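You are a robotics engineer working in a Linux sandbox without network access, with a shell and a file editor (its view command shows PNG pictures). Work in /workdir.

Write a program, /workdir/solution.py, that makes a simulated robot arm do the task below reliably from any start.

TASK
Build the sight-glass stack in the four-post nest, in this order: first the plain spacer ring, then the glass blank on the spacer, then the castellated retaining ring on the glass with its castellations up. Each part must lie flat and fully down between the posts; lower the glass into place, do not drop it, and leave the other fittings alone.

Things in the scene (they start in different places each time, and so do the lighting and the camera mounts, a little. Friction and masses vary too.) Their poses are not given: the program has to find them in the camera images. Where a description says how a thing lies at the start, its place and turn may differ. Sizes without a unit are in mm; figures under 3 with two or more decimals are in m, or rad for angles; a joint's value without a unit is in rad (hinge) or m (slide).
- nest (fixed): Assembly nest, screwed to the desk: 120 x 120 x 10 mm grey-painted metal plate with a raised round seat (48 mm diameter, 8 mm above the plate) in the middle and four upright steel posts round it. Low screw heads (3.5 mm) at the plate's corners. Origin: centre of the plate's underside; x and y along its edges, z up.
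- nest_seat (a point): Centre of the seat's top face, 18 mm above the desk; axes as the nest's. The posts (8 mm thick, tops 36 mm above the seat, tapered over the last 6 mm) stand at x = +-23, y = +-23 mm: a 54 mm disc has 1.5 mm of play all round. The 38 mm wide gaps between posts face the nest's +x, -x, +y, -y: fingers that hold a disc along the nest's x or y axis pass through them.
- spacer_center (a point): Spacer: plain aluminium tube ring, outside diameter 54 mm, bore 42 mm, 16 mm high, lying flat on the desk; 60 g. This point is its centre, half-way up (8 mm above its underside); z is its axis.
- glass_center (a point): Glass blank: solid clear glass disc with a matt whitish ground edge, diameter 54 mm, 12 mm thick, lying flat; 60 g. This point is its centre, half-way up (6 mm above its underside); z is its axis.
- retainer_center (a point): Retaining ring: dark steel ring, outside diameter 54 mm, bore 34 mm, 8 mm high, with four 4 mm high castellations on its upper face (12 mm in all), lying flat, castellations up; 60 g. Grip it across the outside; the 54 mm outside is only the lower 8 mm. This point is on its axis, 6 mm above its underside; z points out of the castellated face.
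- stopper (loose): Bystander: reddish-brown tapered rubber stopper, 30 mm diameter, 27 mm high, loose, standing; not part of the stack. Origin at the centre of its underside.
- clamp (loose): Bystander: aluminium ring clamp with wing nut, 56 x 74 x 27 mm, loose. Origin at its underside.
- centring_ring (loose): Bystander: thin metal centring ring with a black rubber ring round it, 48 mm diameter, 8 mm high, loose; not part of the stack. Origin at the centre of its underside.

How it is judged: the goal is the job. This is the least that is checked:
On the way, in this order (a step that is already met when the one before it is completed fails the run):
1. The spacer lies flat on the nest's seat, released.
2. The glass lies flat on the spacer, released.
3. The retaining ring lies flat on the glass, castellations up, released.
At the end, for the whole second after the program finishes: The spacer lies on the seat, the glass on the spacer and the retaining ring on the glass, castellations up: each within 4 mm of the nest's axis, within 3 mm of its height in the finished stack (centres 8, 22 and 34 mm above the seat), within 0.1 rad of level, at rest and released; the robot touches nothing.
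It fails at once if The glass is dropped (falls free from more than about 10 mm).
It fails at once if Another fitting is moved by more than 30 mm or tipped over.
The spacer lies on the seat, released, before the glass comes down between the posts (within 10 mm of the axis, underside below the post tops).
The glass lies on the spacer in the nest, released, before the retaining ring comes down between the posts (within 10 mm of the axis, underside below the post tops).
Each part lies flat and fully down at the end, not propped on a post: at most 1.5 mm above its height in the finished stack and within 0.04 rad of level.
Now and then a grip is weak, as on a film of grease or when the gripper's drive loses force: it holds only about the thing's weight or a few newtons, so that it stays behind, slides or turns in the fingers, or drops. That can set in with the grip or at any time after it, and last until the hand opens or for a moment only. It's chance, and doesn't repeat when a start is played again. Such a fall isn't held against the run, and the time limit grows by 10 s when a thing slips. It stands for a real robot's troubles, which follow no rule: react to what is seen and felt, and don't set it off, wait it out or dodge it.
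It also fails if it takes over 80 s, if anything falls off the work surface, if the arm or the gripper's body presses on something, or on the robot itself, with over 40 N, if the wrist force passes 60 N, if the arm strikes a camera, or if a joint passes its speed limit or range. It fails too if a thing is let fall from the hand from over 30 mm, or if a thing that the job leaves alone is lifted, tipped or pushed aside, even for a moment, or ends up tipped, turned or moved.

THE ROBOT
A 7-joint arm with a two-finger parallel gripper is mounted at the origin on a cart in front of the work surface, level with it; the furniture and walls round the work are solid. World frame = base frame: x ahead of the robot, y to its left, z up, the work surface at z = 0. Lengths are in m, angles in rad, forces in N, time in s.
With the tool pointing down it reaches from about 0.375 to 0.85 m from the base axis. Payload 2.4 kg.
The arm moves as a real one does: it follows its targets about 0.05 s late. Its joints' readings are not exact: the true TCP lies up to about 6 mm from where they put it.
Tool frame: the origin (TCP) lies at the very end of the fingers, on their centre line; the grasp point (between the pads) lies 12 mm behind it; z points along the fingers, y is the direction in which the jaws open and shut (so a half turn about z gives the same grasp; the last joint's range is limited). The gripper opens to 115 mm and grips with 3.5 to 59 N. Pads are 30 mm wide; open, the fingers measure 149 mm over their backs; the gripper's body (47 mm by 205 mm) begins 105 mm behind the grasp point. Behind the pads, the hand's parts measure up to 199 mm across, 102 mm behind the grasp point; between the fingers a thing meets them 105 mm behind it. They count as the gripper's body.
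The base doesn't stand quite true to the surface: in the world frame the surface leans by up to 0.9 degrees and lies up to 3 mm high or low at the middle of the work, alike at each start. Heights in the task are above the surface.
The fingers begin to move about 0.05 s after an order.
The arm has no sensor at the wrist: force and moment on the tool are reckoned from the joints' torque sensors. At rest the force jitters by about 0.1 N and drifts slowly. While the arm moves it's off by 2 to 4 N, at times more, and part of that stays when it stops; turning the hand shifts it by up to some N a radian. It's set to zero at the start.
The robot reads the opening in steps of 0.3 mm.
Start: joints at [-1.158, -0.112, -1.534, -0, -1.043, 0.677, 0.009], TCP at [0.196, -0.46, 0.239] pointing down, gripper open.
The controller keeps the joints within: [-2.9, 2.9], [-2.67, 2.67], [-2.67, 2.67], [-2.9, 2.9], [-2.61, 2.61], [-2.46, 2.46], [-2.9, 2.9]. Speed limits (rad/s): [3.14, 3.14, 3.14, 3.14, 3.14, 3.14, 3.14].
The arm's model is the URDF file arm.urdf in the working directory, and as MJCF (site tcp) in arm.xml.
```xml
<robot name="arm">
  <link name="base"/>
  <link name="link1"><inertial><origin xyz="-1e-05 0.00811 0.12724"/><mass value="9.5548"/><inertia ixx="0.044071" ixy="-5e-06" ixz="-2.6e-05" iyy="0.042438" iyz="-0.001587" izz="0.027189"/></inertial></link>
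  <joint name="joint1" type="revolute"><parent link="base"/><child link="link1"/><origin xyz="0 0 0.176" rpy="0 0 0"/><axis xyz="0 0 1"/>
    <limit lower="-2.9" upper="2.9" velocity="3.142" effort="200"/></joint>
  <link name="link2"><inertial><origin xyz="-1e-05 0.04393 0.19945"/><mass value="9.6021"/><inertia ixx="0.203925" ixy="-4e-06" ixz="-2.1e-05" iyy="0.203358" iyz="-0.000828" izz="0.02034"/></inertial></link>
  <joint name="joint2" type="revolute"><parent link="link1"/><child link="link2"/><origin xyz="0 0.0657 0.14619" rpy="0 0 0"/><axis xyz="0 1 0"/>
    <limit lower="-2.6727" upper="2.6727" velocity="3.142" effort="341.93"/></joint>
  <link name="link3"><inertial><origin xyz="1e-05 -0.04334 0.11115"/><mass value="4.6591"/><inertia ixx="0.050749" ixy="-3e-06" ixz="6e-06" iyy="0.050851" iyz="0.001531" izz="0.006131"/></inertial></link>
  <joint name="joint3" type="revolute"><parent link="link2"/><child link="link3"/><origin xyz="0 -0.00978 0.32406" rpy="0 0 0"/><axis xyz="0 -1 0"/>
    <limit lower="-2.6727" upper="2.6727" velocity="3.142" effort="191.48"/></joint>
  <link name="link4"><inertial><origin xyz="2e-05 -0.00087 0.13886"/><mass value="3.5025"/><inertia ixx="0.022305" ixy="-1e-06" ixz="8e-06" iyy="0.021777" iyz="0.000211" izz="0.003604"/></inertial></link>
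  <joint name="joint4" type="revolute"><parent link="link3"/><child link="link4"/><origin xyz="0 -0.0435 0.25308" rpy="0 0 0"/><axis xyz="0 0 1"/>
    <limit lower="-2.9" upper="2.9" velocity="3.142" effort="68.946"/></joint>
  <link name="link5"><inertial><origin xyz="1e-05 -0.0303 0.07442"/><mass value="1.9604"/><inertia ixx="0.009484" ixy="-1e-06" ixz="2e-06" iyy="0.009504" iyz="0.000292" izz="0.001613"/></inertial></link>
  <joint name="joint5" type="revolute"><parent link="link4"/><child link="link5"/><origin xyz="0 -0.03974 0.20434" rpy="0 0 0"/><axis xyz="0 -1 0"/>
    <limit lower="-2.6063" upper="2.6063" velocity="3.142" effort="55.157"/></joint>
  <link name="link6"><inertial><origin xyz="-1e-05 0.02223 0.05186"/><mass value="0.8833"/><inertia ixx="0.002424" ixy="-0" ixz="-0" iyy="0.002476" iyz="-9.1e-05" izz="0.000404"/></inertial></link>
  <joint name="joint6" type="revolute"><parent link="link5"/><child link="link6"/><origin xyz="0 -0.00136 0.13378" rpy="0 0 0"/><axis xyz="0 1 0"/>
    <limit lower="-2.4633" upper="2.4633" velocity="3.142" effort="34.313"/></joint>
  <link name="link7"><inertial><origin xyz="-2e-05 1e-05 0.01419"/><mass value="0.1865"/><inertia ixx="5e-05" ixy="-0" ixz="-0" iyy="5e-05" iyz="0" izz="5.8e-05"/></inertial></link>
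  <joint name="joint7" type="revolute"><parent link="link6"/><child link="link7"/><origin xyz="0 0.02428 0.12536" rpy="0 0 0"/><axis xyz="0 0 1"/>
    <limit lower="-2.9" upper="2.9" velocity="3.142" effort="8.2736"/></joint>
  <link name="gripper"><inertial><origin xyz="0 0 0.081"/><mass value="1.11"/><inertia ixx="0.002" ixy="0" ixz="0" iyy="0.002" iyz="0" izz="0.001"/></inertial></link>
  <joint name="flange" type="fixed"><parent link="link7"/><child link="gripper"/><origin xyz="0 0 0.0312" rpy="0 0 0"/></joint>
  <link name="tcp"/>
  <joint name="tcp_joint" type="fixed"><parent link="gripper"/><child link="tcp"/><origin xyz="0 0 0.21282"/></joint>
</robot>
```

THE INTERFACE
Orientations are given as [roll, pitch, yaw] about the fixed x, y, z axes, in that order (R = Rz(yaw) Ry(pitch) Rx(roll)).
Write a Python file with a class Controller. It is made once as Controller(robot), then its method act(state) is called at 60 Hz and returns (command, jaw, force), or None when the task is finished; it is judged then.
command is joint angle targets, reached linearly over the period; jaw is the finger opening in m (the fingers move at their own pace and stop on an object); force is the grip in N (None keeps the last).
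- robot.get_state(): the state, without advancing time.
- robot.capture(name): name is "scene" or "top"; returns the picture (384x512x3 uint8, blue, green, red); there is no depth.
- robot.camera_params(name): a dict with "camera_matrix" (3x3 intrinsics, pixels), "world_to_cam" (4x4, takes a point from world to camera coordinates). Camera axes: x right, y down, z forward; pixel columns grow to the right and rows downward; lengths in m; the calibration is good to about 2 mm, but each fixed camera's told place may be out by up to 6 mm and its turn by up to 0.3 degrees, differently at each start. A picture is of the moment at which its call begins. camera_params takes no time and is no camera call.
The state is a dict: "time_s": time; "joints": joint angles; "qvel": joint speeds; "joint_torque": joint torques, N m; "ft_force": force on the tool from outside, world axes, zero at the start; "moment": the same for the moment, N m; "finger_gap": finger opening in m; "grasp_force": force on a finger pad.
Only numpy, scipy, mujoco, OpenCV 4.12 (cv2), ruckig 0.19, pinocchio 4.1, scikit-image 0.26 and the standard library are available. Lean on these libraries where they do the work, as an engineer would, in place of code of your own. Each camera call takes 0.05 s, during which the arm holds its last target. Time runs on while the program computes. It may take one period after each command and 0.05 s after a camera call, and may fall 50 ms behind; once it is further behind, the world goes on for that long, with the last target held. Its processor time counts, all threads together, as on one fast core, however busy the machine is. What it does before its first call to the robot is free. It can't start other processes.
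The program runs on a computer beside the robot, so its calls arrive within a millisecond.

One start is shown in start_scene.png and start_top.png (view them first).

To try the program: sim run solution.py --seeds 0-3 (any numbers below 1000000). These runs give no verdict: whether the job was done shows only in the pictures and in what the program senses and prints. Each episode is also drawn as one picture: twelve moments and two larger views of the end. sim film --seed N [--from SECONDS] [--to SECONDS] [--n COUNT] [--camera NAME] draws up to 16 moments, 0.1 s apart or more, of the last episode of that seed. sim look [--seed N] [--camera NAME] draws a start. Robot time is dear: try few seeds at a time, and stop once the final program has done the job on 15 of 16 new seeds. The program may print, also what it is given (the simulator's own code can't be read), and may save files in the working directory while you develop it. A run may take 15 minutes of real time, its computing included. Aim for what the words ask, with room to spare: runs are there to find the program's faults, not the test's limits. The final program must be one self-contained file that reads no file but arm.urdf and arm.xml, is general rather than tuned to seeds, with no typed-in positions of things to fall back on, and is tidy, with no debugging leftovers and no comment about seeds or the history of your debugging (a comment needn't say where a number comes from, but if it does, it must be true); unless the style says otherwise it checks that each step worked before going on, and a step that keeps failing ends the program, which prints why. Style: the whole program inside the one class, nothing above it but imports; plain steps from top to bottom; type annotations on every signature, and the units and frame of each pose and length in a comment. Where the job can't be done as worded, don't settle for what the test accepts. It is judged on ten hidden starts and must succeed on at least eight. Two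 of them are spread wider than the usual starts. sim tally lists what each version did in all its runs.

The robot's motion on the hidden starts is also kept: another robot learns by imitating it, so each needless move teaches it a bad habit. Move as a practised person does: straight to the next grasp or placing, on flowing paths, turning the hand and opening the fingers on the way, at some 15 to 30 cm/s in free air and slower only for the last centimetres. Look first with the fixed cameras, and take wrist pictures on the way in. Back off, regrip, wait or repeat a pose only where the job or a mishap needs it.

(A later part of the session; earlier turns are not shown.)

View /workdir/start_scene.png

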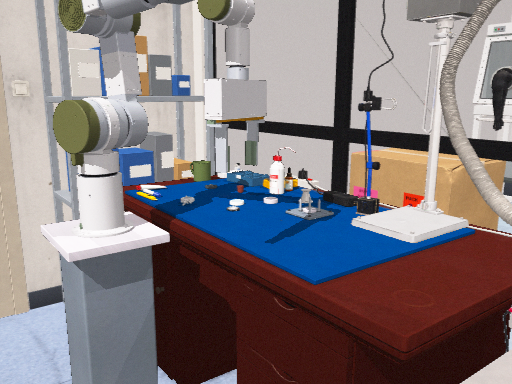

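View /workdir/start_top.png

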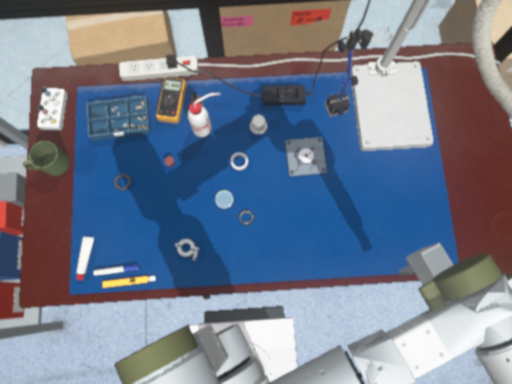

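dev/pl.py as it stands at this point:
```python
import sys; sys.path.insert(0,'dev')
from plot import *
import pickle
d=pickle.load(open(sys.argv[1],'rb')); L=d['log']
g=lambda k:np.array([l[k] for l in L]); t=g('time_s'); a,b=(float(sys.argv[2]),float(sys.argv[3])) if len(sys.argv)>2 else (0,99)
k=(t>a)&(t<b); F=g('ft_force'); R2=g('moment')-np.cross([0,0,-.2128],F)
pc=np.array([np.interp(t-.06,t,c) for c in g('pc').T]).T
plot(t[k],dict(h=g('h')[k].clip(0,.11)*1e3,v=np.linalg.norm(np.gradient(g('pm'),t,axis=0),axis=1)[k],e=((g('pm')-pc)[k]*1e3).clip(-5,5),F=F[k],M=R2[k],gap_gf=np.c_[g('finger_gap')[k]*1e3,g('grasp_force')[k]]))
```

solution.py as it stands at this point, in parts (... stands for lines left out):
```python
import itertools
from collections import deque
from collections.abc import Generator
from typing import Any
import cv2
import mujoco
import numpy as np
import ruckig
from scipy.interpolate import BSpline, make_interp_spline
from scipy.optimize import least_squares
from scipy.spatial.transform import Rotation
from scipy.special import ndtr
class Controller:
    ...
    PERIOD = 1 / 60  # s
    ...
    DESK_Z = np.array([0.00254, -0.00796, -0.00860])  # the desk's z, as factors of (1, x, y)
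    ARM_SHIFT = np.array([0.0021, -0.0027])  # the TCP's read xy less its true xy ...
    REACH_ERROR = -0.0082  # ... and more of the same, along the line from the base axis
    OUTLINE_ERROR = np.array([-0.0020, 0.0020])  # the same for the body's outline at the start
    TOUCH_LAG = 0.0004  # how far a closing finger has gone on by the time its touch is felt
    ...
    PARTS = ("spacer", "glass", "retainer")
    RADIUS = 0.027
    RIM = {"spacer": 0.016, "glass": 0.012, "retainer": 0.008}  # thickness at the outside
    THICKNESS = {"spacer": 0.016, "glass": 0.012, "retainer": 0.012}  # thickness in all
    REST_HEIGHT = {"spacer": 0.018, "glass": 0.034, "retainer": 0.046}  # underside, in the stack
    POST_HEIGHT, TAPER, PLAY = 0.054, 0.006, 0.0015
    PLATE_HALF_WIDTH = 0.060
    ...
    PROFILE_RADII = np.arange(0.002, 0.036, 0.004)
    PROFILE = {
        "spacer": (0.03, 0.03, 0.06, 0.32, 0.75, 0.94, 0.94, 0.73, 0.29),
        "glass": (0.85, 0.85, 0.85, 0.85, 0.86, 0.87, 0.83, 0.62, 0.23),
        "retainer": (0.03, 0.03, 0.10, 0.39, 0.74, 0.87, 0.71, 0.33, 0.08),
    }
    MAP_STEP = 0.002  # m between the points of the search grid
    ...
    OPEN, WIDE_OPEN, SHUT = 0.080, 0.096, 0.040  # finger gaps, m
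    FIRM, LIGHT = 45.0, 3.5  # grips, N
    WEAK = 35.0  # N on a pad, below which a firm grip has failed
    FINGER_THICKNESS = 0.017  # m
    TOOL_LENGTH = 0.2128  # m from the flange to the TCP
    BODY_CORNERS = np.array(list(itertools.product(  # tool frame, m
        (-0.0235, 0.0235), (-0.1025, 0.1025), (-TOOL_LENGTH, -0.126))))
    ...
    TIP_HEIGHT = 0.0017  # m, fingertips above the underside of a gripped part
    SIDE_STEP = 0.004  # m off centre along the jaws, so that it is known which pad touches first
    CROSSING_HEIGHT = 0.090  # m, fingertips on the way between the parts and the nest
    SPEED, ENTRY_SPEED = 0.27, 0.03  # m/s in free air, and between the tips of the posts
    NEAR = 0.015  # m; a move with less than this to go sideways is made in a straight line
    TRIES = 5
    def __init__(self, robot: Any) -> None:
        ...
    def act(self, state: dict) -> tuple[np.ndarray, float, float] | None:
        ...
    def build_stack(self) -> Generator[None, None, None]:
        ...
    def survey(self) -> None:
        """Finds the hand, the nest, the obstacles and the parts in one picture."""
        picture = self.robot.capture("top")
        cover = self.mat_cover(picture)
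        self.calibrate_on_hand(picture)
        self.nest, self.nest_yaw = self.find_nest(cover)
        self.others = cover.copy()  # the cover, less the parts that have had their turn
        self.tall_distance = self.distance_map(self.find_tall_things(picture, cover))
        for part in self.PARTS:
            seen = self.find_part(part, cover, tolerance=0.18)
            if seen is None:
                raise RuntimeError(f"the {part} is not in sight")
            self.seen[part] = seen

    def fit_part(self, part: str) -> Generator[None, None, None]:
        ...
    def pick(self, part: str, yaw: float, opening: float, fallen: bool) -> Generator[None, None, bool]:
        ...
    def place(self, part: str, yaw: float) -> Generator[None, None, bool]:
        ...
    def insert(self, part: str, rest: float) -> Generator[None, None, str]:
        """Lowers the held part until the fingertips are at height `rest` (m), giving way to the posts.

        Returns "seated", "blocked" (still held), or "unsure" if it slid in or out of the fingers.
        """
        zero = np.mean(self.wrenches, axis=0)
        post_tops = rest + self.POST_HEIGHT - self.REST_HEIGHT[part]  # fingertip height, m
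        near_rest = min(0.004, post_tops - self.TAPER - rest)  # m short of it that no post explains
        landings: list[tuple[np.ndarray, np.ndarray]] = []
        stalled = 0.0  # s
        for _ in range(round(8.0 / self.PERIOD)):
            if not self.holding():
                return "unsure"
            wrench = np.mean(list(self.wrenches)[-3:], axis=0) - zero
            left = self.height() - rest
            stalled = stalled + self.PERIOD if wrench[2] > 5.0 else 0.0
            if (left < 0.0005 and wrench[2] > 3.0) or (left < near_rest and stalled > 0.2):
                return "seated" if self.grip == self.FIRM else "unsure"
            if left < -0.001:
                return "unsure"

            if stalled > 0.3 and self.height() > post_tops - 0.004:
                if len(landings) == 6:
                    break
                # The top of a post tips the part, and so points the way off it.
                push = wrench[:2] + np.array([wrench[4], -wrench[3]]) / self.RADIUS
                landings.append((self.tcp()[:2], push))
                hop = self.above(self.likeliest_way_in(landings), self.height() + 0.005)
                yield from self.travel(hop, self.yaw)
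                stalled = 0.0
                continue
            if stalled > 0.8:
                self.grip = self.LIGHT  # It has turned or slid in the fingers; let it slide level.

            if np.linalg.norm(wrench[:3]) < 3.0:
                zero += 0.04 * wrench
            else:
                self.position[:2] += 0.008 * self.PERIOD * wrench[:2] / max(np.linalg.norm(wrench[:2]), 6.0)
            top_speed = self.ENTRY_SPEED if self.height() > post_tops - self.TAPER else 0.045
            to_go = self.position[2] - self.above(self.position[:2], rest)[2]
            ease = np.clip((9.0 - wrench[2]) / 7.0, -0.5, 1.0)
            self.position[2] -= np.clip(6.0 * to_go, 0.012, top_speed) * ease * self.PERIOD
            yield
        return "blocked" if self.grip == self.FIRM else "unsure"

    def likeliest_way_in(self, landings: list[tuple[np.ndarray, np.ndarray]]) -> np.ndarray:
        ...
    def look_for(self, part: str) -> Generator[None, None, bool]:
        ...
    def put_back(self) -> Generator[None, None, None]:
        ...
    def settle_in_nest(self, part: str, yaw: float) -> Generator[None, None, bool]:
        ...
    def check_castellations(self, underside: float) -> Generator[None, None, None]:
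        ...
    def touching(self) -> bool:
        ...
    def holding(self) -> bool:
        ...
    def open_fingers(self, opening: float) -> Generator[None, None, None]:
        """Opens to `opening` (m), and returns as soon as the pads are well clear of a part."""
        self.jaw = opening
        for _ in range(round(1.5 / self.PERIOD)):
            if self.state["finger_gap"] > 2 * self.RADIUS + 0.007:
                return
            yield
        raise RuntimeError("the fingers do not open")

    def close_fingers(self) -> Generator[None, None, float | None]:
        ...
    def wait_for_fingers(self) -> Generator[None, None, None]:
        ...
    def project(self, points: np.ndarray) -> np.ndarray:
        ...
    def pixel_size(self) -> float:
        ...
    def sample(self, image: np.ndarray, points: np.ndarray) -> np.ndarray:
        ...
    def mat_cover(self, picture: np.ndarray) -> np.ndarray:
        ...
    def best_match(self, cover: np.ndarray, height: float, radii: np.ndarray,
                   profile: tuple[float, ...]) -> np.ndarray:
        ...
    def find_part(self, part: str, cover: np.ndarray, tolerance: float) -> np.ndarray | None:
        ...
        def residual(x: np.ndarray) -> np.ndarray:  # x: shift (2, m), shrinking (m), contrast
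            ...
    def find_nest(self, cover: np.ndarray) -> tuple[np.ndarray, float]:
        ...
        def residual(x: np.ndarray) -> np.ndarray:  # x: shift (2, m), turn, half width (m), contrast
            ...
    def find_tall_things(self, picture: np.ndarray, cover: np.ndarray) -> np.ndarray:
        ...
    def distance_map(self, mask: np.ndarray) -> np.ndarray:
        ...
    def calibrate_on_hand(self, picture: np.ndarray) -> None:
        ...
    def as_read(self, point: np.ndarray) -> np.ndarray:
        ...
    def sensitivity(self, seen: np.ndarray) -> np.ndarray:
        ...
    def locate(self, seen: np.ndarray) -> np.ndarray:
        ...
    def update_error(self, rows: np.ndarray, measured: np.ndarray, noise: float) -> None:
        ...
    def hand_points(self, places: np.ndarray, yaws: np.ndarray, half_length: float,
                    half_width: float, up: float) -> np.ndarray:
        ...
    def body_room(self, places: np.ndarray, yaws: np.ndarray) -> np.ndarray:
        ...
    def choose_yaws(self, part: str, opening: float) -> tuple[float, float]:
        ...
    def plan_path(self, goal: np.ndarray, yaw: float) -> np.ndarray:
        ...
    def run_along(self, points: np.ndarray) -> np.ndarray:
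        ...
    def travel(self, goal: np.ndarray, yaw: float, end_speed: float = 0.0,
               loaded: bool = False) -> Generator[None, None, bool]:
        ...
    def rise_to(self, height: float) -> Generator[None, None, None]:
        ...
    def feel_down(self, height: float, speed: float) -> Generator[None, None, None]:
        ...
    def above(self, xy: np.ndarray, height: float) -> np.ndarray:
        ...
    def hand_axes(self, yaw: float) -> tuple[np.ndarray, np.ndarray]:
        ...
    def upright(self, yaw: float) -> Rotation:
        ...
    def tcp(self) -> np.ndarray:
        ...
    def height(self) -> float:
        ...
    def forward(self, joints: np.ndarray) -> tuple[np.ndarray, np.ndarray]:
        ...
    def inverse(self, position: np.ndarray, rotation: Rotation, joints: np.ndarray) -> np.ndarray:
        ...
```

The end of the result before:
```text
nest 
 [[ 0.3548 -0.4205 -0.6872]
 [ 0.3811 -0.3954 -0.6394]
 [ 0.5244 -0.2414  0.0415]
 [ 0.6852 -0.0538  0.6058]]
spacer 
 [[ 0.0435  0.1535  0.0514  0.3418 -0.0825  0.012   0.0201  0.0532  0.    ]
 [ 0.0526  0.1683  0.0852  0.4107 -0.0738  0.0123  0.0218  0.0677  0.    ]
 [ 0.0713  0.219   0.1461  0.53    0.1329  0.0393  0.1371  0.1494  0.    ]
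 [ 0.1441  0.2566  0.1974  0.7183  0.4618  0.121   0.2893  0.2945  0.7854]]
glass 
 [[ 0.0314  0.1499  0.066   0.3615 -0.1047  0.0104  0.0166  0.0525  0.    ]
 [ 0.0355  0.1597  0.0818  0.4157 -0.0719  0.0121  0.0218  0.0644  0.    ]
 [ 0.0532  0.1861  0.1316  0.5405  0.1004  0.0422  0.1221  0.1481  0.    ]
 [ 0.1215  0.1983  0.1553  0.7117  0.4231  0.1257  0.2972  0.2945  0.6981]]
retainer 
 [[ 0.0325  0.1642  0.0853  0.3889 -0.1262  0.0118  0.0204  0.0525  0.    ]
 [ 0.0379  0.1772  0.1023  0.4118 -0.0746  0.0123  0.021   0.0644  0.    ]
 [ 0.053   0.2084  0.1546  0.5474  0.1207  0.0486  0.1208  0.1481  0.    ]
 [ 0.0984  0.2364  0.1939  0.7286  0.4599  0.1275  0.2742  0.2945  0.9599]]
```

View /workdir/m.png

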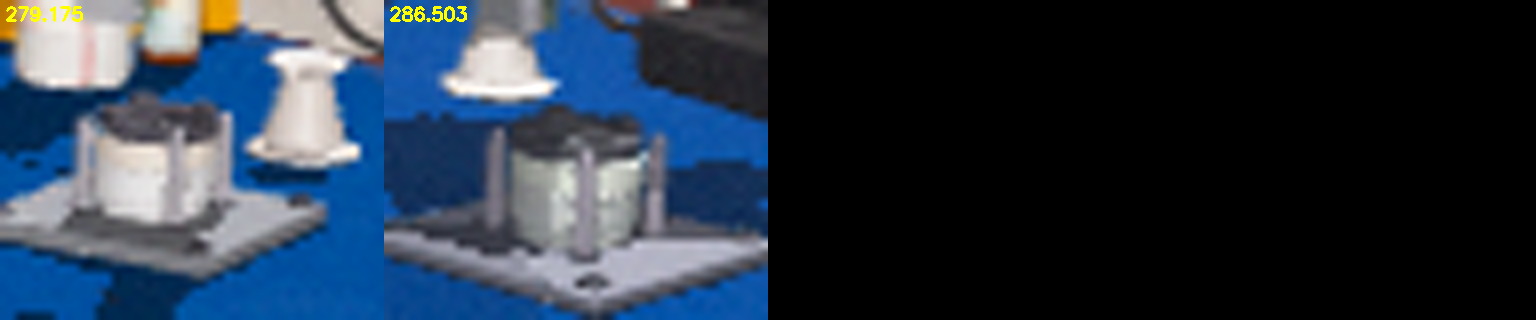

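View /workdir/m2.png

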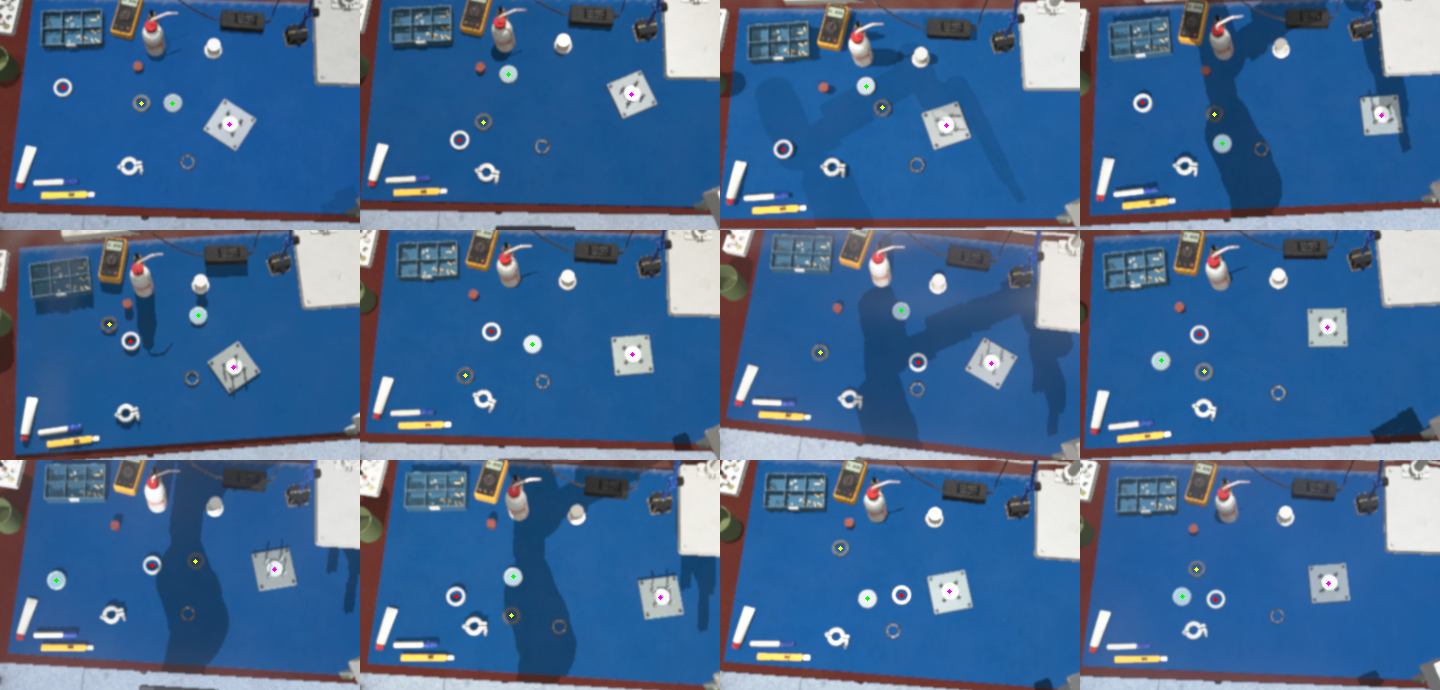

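```bash
cd /workdir; python dev/pl.py data/p_1799218286.503.pkl 40 48; python - <<'E'
import pickle,numpy as np,cv2
d=pickle.load(open('data/p_1799218286.503.pkl','rb'))
im=[cv2.resize(p[1][80:300,60:400],None,fx=2,fy=2,interpolation=cv2.INTER_CUBIC) for p in d['pics'] if p[0]=='top']; im=im[:1]+im[-1:]
cv2.imwrite('m2.png',np.hstack(im))
for e in d['ev']: print(e['t'],e['part'],e['seen'],e['rows'][:,:2].round(2).tolist())
E
```

View /workdir/m.png

View /workdir/m2.png

```text
0.0 None None [[1.0, 0.0], [0.0, 1.0]]
8.3 spacer [ 0.44195123 -0.04733666  0.00742916] [[0.99, 0.15]]
11.9833 spacer [ 0.44648602 -0.04666479  0.00742916] [[0.98, 0.14], [0.14, 0.02]]
15.4333 glass [ 0.62625232 -0.01753274  0.00370581] [[0.99, 0.15]]
33.95 glass [ 0.63055524 -0.01713833  0.00366817] [[0.99, 0.15]]
37.2833 glass [ 0.63482086 -0.01650634  0.00366817] [[0.98, 0.14], [0.14, 0.02]]
41.55 retainer [0.47767711 0.20093514 0.00100965] [[0.99, 0.15]]
46.6667 retainer [0.48215864 0.20159912 0.00100965] [[0.98, 0.14], [0.14, 0.02]]
```

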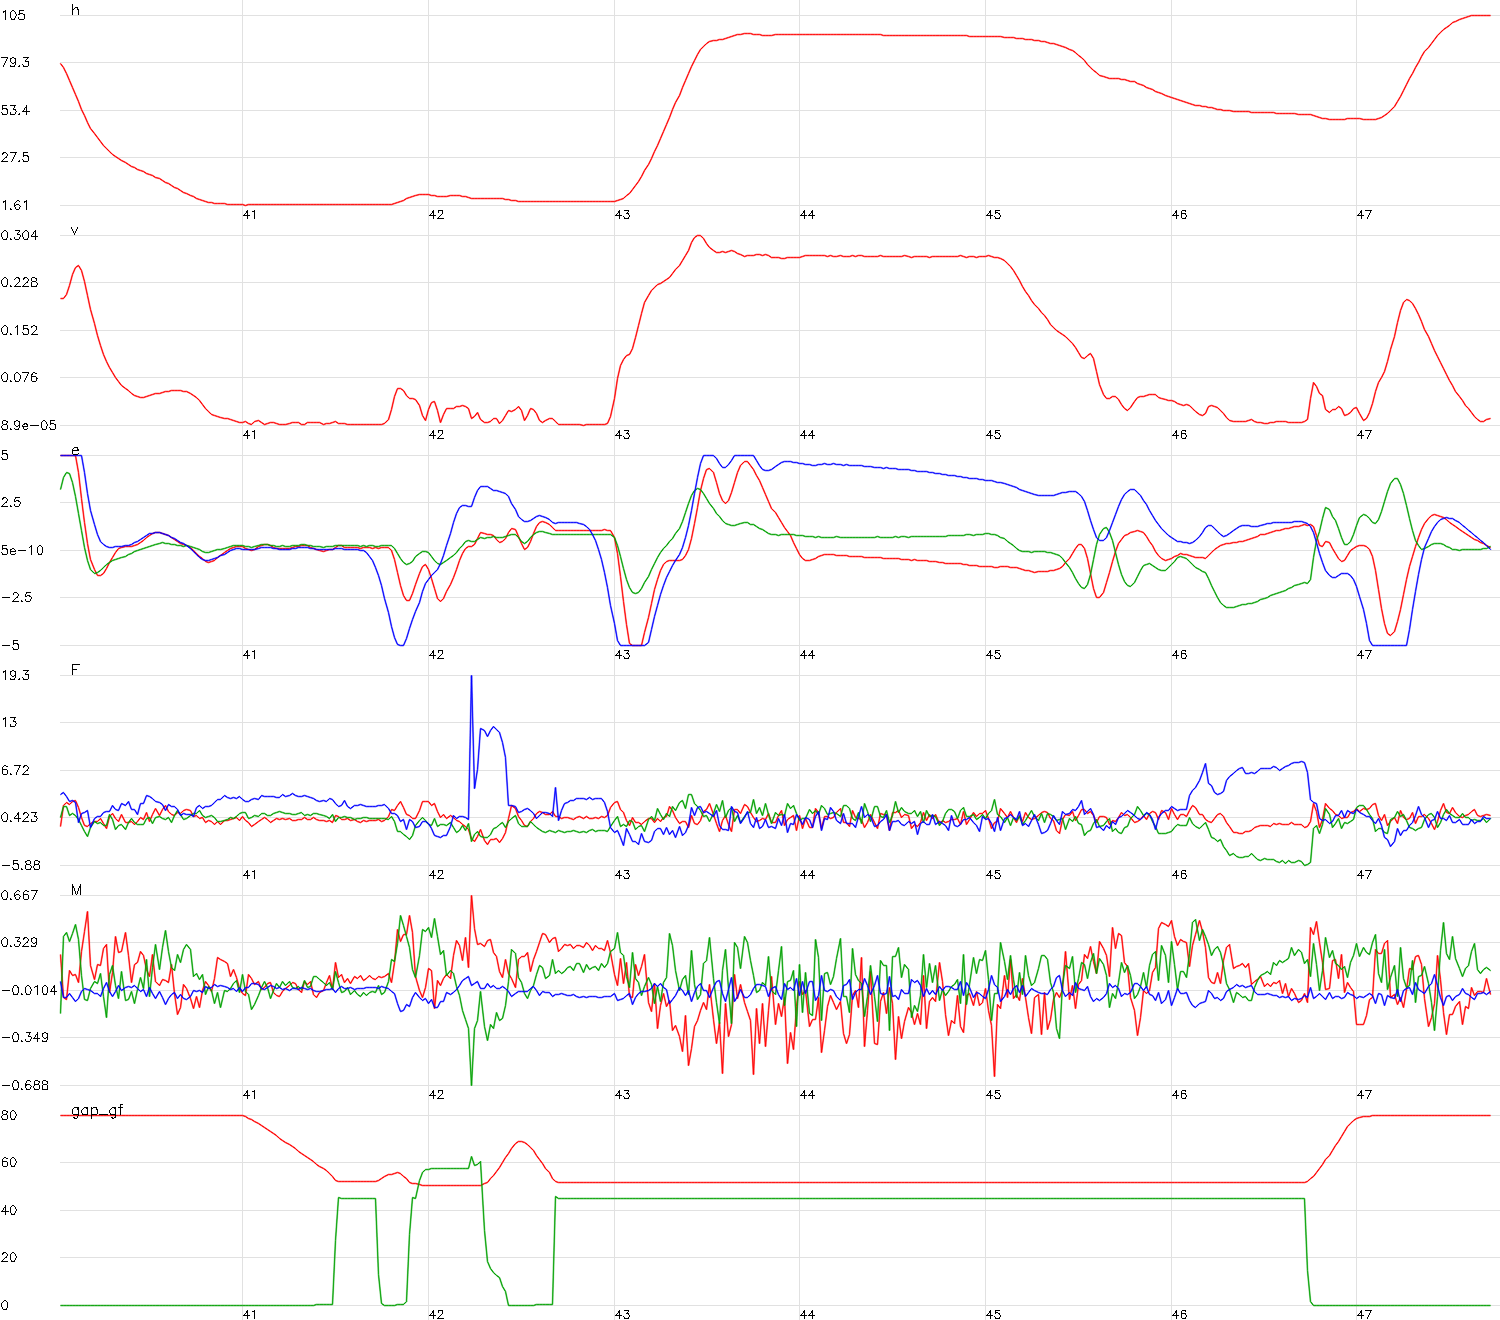

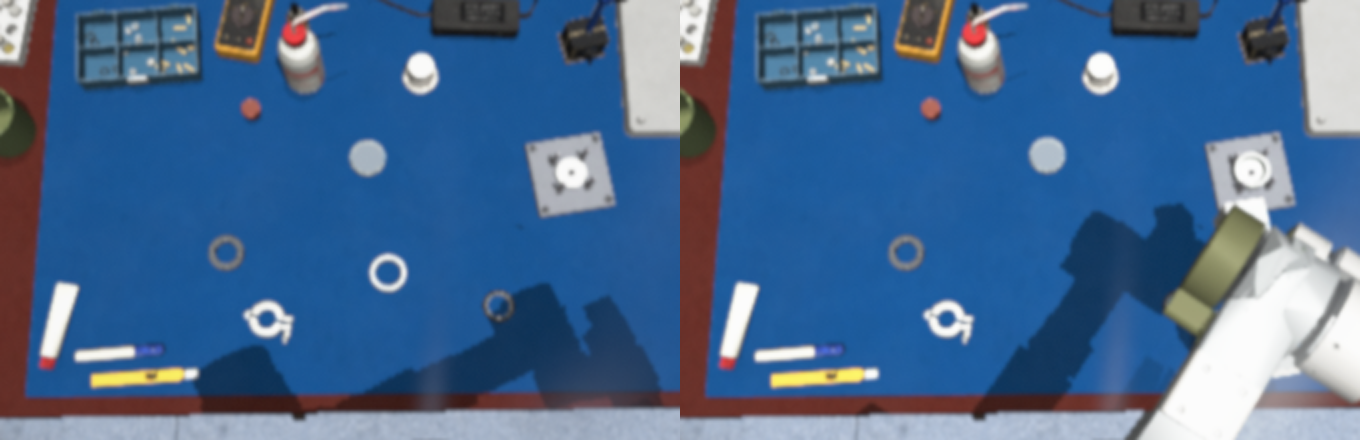

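```bash
cd /workdir; python - <<'E'
s=open('solution.py').read()
def rep(a,b):
    global s
    assert s.count(a)==1,a
    s=s.replace(a,b)
rep('''            if (left < 0.0005 and wrench[2] > 3.0) or (left < near_rest and stalled > 0.2):
''','''            hangs_low = left < near_rest and stalled > 0.2 and np.linalg.norm(wrench[:2]) < 3.0
            if (left < 0.0005 and wrench[2] > 3.0) or hangs_low:
''')
rep("tolerance=0.18","tolerance=0.22")
rep('''            if self.state["finger_gap"] > 2 * self.RADIUS + 0.007:
                return
''','''            gap = self.state["finger_gap"]
            if gap > (opening - 0.002 if self.touching() else 2 * self.RADIUS + 0.007):
                return
''')
open('solution.py','w').write(s)
E
sed -n 1,400p solution.py; awk 'length>110' solution.py
```

```text
import itertools
from collections import deque
from collections.abc import Generator
from typing import Any

import cv2
import mujoco
import numpy as np
import ruckig
from scipy.interpolate import BSpline, make_interp_spline
from scipy.optimize import least_squares
from scipy.spatial.transform import Rotation
from scipy.special import ndtr


class Controller:
    """Stacks the spacer, the glass and the retaining ring in the four-post nest.

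    One picture from the top camera shows the nest, the parts and the hand. The hand's outline
    tells how far the camera's told pose is out; what is felt at each grasp and each placing
    refines that. Steps that take time are generators that yield once per control period.

    Units are m, rad, N and s. Points are in the world frame. A "height" is measured up from the
    desk. A "yaw" is the turn of the tool's x axis about world z, the tool pointing at the desk.
    A "seen" point is where the picture puts a thing, before the camera's error is allowed for.
    """

    PERIOD = 1 / 60  # s

    # Calibration of the cell against the arm's joint readings, measured by touch; world frame, m.
    DESK_Z = np.array([0.00254, -0.00796, -0.00860])  # the desk's z, as factors of (1, x, y)
    ARM_SHIFT = np.array([0.0021, -0.0027])  # the TCP's read xy less its true xy ...
    REACH_ERROR = -0.0082  # ... and more of the same, along the line from the base axis
    OUTLINE_ERROR = np.array([-0.0020, 0.0020])  # the same for the body's outline at the start
    TOUCH_LAG = 0.0004  # how far a closing finger has gone on by the time its touch is felt

    # The parts and the nest, m.
    PARTS = ("spacer", "glass", "retainer")
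    RADIUS = 0.027
    RIM = {"spacer": 0.016, "glass": 0.012, "retainer": 0.008}  # thickness at the outside
    THICKNESS = {"spacer": 0.016, "glass": 0.012, "retainer": 0.012}  # thickness in all
    REST_HEIGHT = {"spacer": 0.018, "glass": 0.034, "retainer": 0.046}  # underside, in the stack
    POST_HEIGHT, TAPER, PLAY = 0.054, 0.006, 0.0015
    PLATE_HALF_WIDTH = 0.060

    # How fully each part hides the mat in the top picture (0..1), by distance from its axis (m).
    PROFILE_RADII = np.arange(0.002, 0.036, 0.004)
    PROFILE = {
        "spacer": (0.03, 0.03, 0.06, 0.32, 0.75, 0.94, 0.94, 0.73, 0.29),
        "glass": (0.85, 0.85, 0.85, 0.85, 0.86, 0.87, 0.83, 0.62, 0.23),
        "retainer": (0.03, 0.03, 0.10, 0.39, 0.74, 0.87, 0.71, 0.33, 0.08),
    }
    MAP_STEP = 0.002  # m between the points of the search grid

    # The hand.
    OPEN, WIDE_OPEN, SHUT = 0.080, 0.096, 0.040  # finger gaps, m
    FIRM, LIGHT = 45.0, 3.5  # grips, N
    WEAK = 35.0  # N on a pad, below which a firm grip has failed
    FINGER_THICKNESS = 0.017  # m
    TOOL_LENGTH = 0.2128  # m from the flange to the TCP
    BODY_CORNERS = np.array(list(itertools.product(  # tool frame, m
        (-0.0235, 0.0235), (-0.1025, 0.1025), (-TOOL_LENGTH, -0.126))))

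    # Motion.
    TIP_HEIGHT = 0.0017  # m, fingertips above the underside of a gripped part
    SIDE_STEP = 0.004  # m off centre along the jaws, so that it is known which pad touches first
    CROSSING_HEIGHT = 0.090  # m, fingertips on the way between the parts and the nest
    SPEED, ENTRY_SPEED = 0.27, 0.03  # m/s in free air, and between the tips of the posts
    NEAR = 0.015  # m; a move with less than this to go sideways is made in a straight line
    TRIES = 5

    def __init__(self, robot: Any) -> None:
        self.robot = robot
        self.model = mujoco.MjModel.from_xml_path("arm.xml")
        self.data = mujoco.MjData(self.model)
        self.desk_lean = Rotation.from_rotvec([self.DESK_Z[2], -self.DESK_Z[1], 0.0])
        self.grid = np.dstack(np.mgrid[0.22:0.90:self.MAP_STEP, -0.58:0.60:self.MAP_STEP])  # xy, m

        # Kalman filter: the camera's shift (3, m) and turn (3, rad), and the nest's own xy error (m).
        self.error = np.zeros(8)
        self.covariance = np.diag(np.square([0.0035] * 3 + [0.0025] * 3 + [0.0006] * 2))

        self.seen: dict[str, np.ndarray] = {}  # each part's centre, world frame, m
        self.disturbed: set[str] = set()  # parts that have been touched since they were seen
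        self.wrenches: deque[np.ndarray] = deque(maxlen=12)  # force, and moment about the TCP
        self.weakest_grip = 0.0  # N, the least pad force since the last grasp
        self.steps = self.build_stack()

        camera = robot.camera_params("top")
        self.intrinsics = np.array(camera["camera_matrix"])
        self.world_to_cam = np.array(camera["world_to_cam"])
        self.eye = np.linalg.inv(self.world_to_cam)[:3, 3]  # the camera's place, world frame, m

        # What is commanded: TCP position (world frame, m), yaw, finger gap and grip.
        self.state = robot.get_state()
        self.joints = np.array(self.state["joints"])
        self.position, rotation = self.forward(self.joints)
        self.yaw = float(np.arctan2(rotation[1, 0], rotation[0, 0]))
        self.jaw, self.grip = self.state["finger_gap"], self.FIRM
        self.home = self.position.copy()
        # The hand's slant at the start (rotation vector, world frame, rad) fades out on the way.
        self.slant = (Rotation.from_matrix(rotation) * self.upright(self.yaw).inv()).as_rotvec()

    def act(self, state: dict) -> tuple[np.ndarray, float, float] | None:
        self.state = state
        force = np.array(state["ft_force"])
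        moment = state["moment"] - np.cross([0.0, 0.0, -self.TOOL_LENGTH], force)
        self.wrenches.append(np.r_[force, moment])
        self.weakest_grip = min(self.weakest_grip, state["grasp_force"])
        try:
            next(self.steps)
        except StopIteration:
            return None
        except RuntimeError as reason:
            print(f"Stopped: {reason}.")
            return None
        self.slant *= 0.96
        rotation = Rotation.from_rotvec(self.slant) * self.upright(self.yaw)
        self.joints = self.inverse(self.position, rotation, self.joints)
        return self.joints, self.jaw, self.grip

    # ------------------------------------------------------------------ the job

    def build_stack(self) -> Generator[None, None, None]:
        self.survey()
        for part in self.PARTS:
            yield from self.fit_part(part)
            print(f"The {part} lies in the nest.")
        yield from self.rise_to(self.CROSSING_HEIGHT + 0.015)

    def survey(self) -> None:
        """Finds the hand, the nest, the obstacles and the parts in one picture."""
        picture = self.robot.capture("top")
        cover = self.mat_cover(picture)
        self.calibrate_on_hand(picture)
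        self.nest, self.nest_yaw = self.find_nest(cover)
        self.others = cover.copy()  # the cover, less the parts that have had their turn
        self.tall_distance = self.distance_map(self.find_tall_things(picture, cover))
        for part in self.PARTS:
            seen = self.find_part(part, cover, tolerance=0.22)
            if seen is None:
                raise RuntimeError(f"the {part} is not in sight")
            self.seen[part] = seen

    def fit_part(self, part: str) -> Generator[None, None, None]:
        """Takes one part from the desk to its place in the stack, starting over after a mishap."""
        centre = self.project(self.seen[part]).round().astype(int)
        cv2.circle(self.others, centre, round(0.039 / self.pixel_size()), 0, -1)
        opening, fallen = self.OPEN, False
        for _ in range(self.TRIES):
            grasp_yaw, place_yaw = self.choose_yaws(part, opening)
            if not (yield from self.pick(part, grasp_yaw, opening, fallen)):
                print(f"Missed the {part}.")
                opening = self.WIDE_OPEN
                yield from self.look_for(part)
                continue

            if (yield from self.place(part, place_yaw)):
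                return
            just_lifted = np.linalg.norm(self.position - self.grasp_point) < 0.045
            if self.touching() and self.jaw == self.SHUT:
                print(f"The {part} needs a new grip.")
                yield from self.put_back()
                if not just_lifted:
                    yield from self.look_for(part)
                continue

            print(f"The {part} slipped.")
            if just_lifted:
                continue  # It stayed behind, under the hand.
            fallen = True
            over_nest = np.linalg.norm(self.position[:2] - self.locate(self.nest)) < self.NEAR
            if not over_nest and (yield from self.look_for(part)):
                continue
            if (yield from self.settle_in_nest(part, place_yaw)):
                return
            if not (over_nest and (yield from self.look_for(part))):
                raise RuntimeError(f"the {part} fell and lies flat neither on the mat nor in the nest")
        raise RuntimeError(f"the {part} is not in the nest after {self.TRIES} tries")

    def pick(self, part: str, yaw: float, opening: float, fallen: bool) -> Generator[None, None, bool]:
        """Grips the part across its outside (opening in m). True if it is between the pads."""
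        seen, across = self.seen[part], self.hand_axes(yaw)[1]
        fresh = part not in self.disturbed
        aim = self.locate(seen) + fresh * self.SIDE_STEP * across
        self.jaw = opening
        if np.linalg.norm(aim - self.position[:2]) > self.NEAR:
            yield from self.travel(self.above(aim, 0.020), yaw, end_speed=0.05)
        elif fresh or abs(yaw - self.yaw) > 0.1 or self.height() > 0.005:
            yield from self.rise_to(0.040)
            yield from self.travel(self.above(aim, 0.040), yaw)
            yield from self.wait_for_fingers()
        if fallen and part == "retainer":
            yield from self.check_castellations(0.0)
            fresh = False
        yield from self.feel_down(self.TIP_HEIGHT, 0.05)
        if self.height() > 0.005:
            return False

        self.grip = self.FIRM
        off_centre = yield from self.close_fingers()
        if not self.holding():
            return False
        self.grasp_point, self.grasp_yaw = self.tcp(), yaw
        self.weakest_grip = self.state["grasp_force"]

        # Where the first pad met the part tells where it really lay; now it is in the middle.
        middle = across @ (self.grasp_point[:2] - self.as_read(seen))
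        rows = across[None] @ self.sensitivity(seen)
        if fresh and off_centre is not None:
            sides = middle + np.array([-off_centre, off_centre])
            self.update_error(rows, sides[[np.argmin(np.abs(sides - rows @ self.error))]], 0.0006)
        self.seen[part] = seen + np.r_[across * (middle - rows @ self.error), 0.0]
        self.disturbed.add(part)
        return True

    def place(self, part: str, yaw: float) -> Generator[None, None, bool]:
        """Carries the held part to the nest and lowers it in. True if it lies there, released."""
        # The jaws centred the part, but along the pads it sits as far off as it was gripped.
        seen = self.seen[part]
        along_pads = np.outer(self.hand_axes(yaw)[0], self.hand_axes(self.grasp_yaw)[0])
        seen_aim = self.as_read(self.nest) - along_pads @ (self.as_read(seen) - self.grasp_point[:2])
        rows = self.sensitivity(self.nest) - along_pads @ self.sensitivity(seen)
        rows[:, 6:] = np.eye(2)
        tip = self.grasp_point[2] - self.above(self.grasp_point[:2], 0.0)[2]
        entry = self.above(seen_aim + rows @ self.error, self.POST_HEIGHT + tip + 0.010)
        if not (yield from self.travel(entry, yaw, self.ENTRY_SPEED, loaded=True)):
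            return False

        outcome = yield from self.insert(part, self.REST_HEIGHT[part] + tip)
        if outcome == "seated" and self.weakest_grip > self.WEAK:
            # A part that had to give way lies against a post, its play away from the middle.
            moved = self.position[:2] - entry[:2]
            middle = self.tcp()[:2] + self.PLAY * moved / max(np.linalg.norm(moved), self.PLAY)
            self.update_error(rows, middle - seen_aim, 0.0012)
        if outcome != "blocked":
            yield from self.open_fingers(self.OPEN)
        return outcome == "seated"

    def insert(self, part: str, rest: float) -> Generator[None, None, str]:
        """Lowers the held part until the fingertips are at height `rest` (m), giving way to the posts.

        Returns "seated", "blocked" (still held), or "unsure" if it slid in or out of the fingers.
        """
        zero = np.mean(self.wrenches, axis=0)
        post_tops = rest + self.POST_HEIGHT - self.REST_HEIGHT[part]  # fingertip height, m
        near_rest = min(0.004, post_tops - self.TAPER - rest)  # m short of it that no post explains
        landings: list[tuple[np.ndarray, np.ndarray]] = []
        stalled = 0.0  # s
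        for _ in range(round(8.0 / self.PERIOD)):
            if not self.holding():
                return "unsure"
            wrench = np.mean(list(self.wrenches)[-3:], axis=0) - zero
            left = self.height() - rest
            stalled = stalled + self.PERIOD if wrench[2] > 5.0 else 0.0
            hangs_low = left < near_rest and stalled > 0.2 and np.linalg.norm(wrench[:2]) < 3.0
            if (left < 0.0005 and wrench[2] > 3.0) or hangs_low:
                return "seated" if self.grip == self.FIRM else "unsure"
            if left < -0.001:
                return "unsure"

            if stalled > 0.3 and self.height() > post_tops - 0.004:
                if len(landings) == 6:
                    break
                # The top of a post tips the part, and so points the way off it.
                push = wrench[:2] + np.array([wrench[4], -wrench[3]]) / self.RADIUS
                landings.append((self.tcp()[:2], push))
                hop = self.above(self.likeliest_way_in(landings), self.height() + 0.005)
                yield from self.travel(hop, self.yaw)
                stalled = 0.0
                continue
            if stalled > 0.8:
                self.grip = self.LIGHT  # It has turned or slid in the fingers; let it slide level.

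            if np.linalg.norm(wrench[:3]) < 3.0:
                zero += 0.04 * wrench
            else:
                self.position[:2] += 0.008 * self.PERIOD * wrench[:2] / max(np.linalg.norm(wrench[:2]), 6.0)
            top_speed = self.ENTRY_SPEED if self.height() > post_tops - self.TAPER else 0.045
            to_go = self.position[2] - self.above(self.position[:2], rest)[2]
            ease = np.clip((9.0 - wrench[2]) / 7.0, -0.5, 1.0)
            self.position[2] -= np.clip(6.0 * to_go, 0.012, top_speed) * ease * self.PERIOD
            yield
        return "blocked" if self.grip == self.FIRM else "unsure"

    def likeliest_way_in(self, landings: list[tuple[np.ndarray, np.ndarray]]) -> np.ndarray:
        """The TCP's xy (world frame, m) with the best chance to pass the posts, given where the
        part has landed on them (xy, m) and which way it was pushed each time (xy, N)."""
        step, catch = 0.0005, 0.003  # m; the tapers guide in a part that is up to `catch` off
        offsets = np.dstack(np.mgrid[-0.012:0.012:step, -0.012:0.012:step])
        middles = landings[0][0] + offsets
        belief = np.exp(-np.linalg.norm(offsets, axis=2) / 0.004)
        for place, push in landings:
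            distance = np.linalg.norm(middles - place, axis=2) + 1e-9
            agreement = (middles - place) @ push / distance / max(np.linalg.norm(push), 8.0)
            belief *= ndtr((distance - catch) / step) * np.exp(2.0 * agreement)
        chance = cv2.GaussianBlur(belief, (0, 0), catch / step / 2)
        return middles[np.unravel_index(np.argmax(chance), chance.shape)]

    # ------------------------------------------------------------------ mishaps

    def look_for(self, part: str) -> Generator[None, None, bool]:
        """Finds the part on the mat again, moving the arm out of the view only if it has to."""
        bearing = max(np.arctan2(self.position[1], self.position[0]) - 0.6, -1.1)
        aside = self.above(0.45 * np.array([np.cos(bearing), np.sin(bearing)]), 0.12)  # world, m
        # While the arm may hide some of the part, only a close match will do.
        for viewpoint, tolerance in ((None, 0.13), (aside, 0.14), (self.home, 0.22)):
            if viewpoint is not None:
                yield from self.travel(viewpoint, self.yaw)
            cover = np.maximum(self.mat_cover(self.robot.capture("top")) - self.others, 0)
            seen = self.find_part(part, cover, tolerance)
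            if seen is not None:
                self.seen[part] = seen
                self.disturbed.discard(part)
                return True
        return False

    def put_back(self) -> Generator[None, None, None]:
        """Sets the held part down where it was taken from, so that it lies level, and lets go."""
        if self.height() > 0.030:
            goal = self.above(self.grasp_point[:2], 0.030)
            yield from self.travel(goal, self.grasp_yaw, self.ENTRY_SPEED)
        zero = np.mean(self.wrenches, axis=0)[2]  # N
        while self.position[2] > self.grasp_point[2] and self.wrenches[-1][2] - zero < 15.0:
            if self.wrenches[-1][2] - zero > 6.0:
                self.grip = self.LIGHT
            self.position[2] -= 0.025 * self.PERIOD
            yield
        yield from self.open_fingers(self.OPEN)

    def settle_in_nest(self, part: str, yaw: float) -> Generator[None, None, bool]:
        """Feels for the top of a part that has slipped into the nest, and frees it if it is
        propped on a post. True if it lies fully down, False if it is not there."""
        rest, thickness = self.REST_HEIGHT[part], self.THICKNESS[part]
        centre = self.locate(self.nest) + self.error[6:]
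        clear = self.POST_HEIGHT + thickness + 0.012  # m, over a part that lies on the posts
        self.grip = self.LIGHT
        for _ in range(self.TRIES):
            if np.linalg.norm(self.position[:2] - centre) < 0.005 and abs(yaw - self.yaw) < 0.02:
                yield from self.rise_to(rest + thickness + 0.006)
            else:
                yield from self.rise_to(clear)
                yield from self.travel(self.above(centre, clear), yaw)
            self.jaw = self.SHUT
            yield from self.wait_for_fingers()

            if self.state["finger_gap"] < self.SHUT + 0.002:
                yield from self.feel_down(rest + 0.002, self.ENTRY_SPEED)
                top = self.height()
                yield from self.rise_to(top + 0.006)
                if top < rest + self.RIM[part] - 0.003:
                    return False
                level = top < rest + thickness + 0.0012
                self.jaw = self.OPEN if level else self.WIDE_OPEN
                yield from self.wait_for_fingers()
                if level and part == "retainer":
                    yield from self.check_castellations(rest)
                yield from self.feel_down(max(top - thickness - 0.004, rest + 0.002), 0.04)
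                yield from self.close_fingers()
                if level:  # The right height could be chance, but not the right width as well.
                    there = self.holding() and self.height() < rest + 0.005
                    yield from self.open_fingers(self.OPEN)
                    return there

            # The jaws have drawn it towards the middle; the next round takes the nest's other axis.
            print(f"The {part} is propped on a post.")
            yield from self.insert(part, rest + self.TIP_HEIGHT)
            yield from self.open_fingers(self.OPEN)
            yaw += np.pi / 2 if yaw < np.pi else -np.pi / 2
        raise RuntimeError(f"the {part} stays propped on a post")

    def check_castellations(self, underside: float) -> Generator[None, None, None]:
        """Feels whether the retainer between the open fingers, its underside at this height (m),
        has turned over in a fall: its castellations are narrower than its rim."""
        yield from self.feel_down(underside + self.RIM["retainer"] + 0.0012, 0.05)
        if self.touching():
            return
        self.jaw, self.grip = 2 * self.RADIUS - 0.0035, self.LIGHT
        yield from self.wait_for_fingers()
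        upside_down = self.holding() and self.state["finger_gap"] > 2 * self.RADIUS - 0.0019
        yield from self.open_fingers(self.OPEN)
        if upside_down:
            yield from self.rise_to(self.CROSSING_HEIGHT)
            raise RuntimeError("the retainer fell and lies upside down")

    # ------------------------------------------------------------------ fingers

    def touching(self) -> bool:
        return self.state["grasp_force"] > 0.0

    def holding(self) -> bool:
        """Whether the pads press on a part across its full width."""
        return self.touching() and abs(self.state["finger_gap"] - 2 * self.RADIUS) < 0.0035

    def open_fingers(self, opening: float) -> Generator[None, None, None]:
        """Opens to `opening` (m), and returns as soon as the pads are well clear of a part."""
        self.jaw = opening
        for _ in range(round(1.5 / self.PERIOD)):
            gap = self.state["finger_gap"]
            if gap > (opening - 0.002 if self.touching() else 2 * self.RADIUS + 0.007):
```

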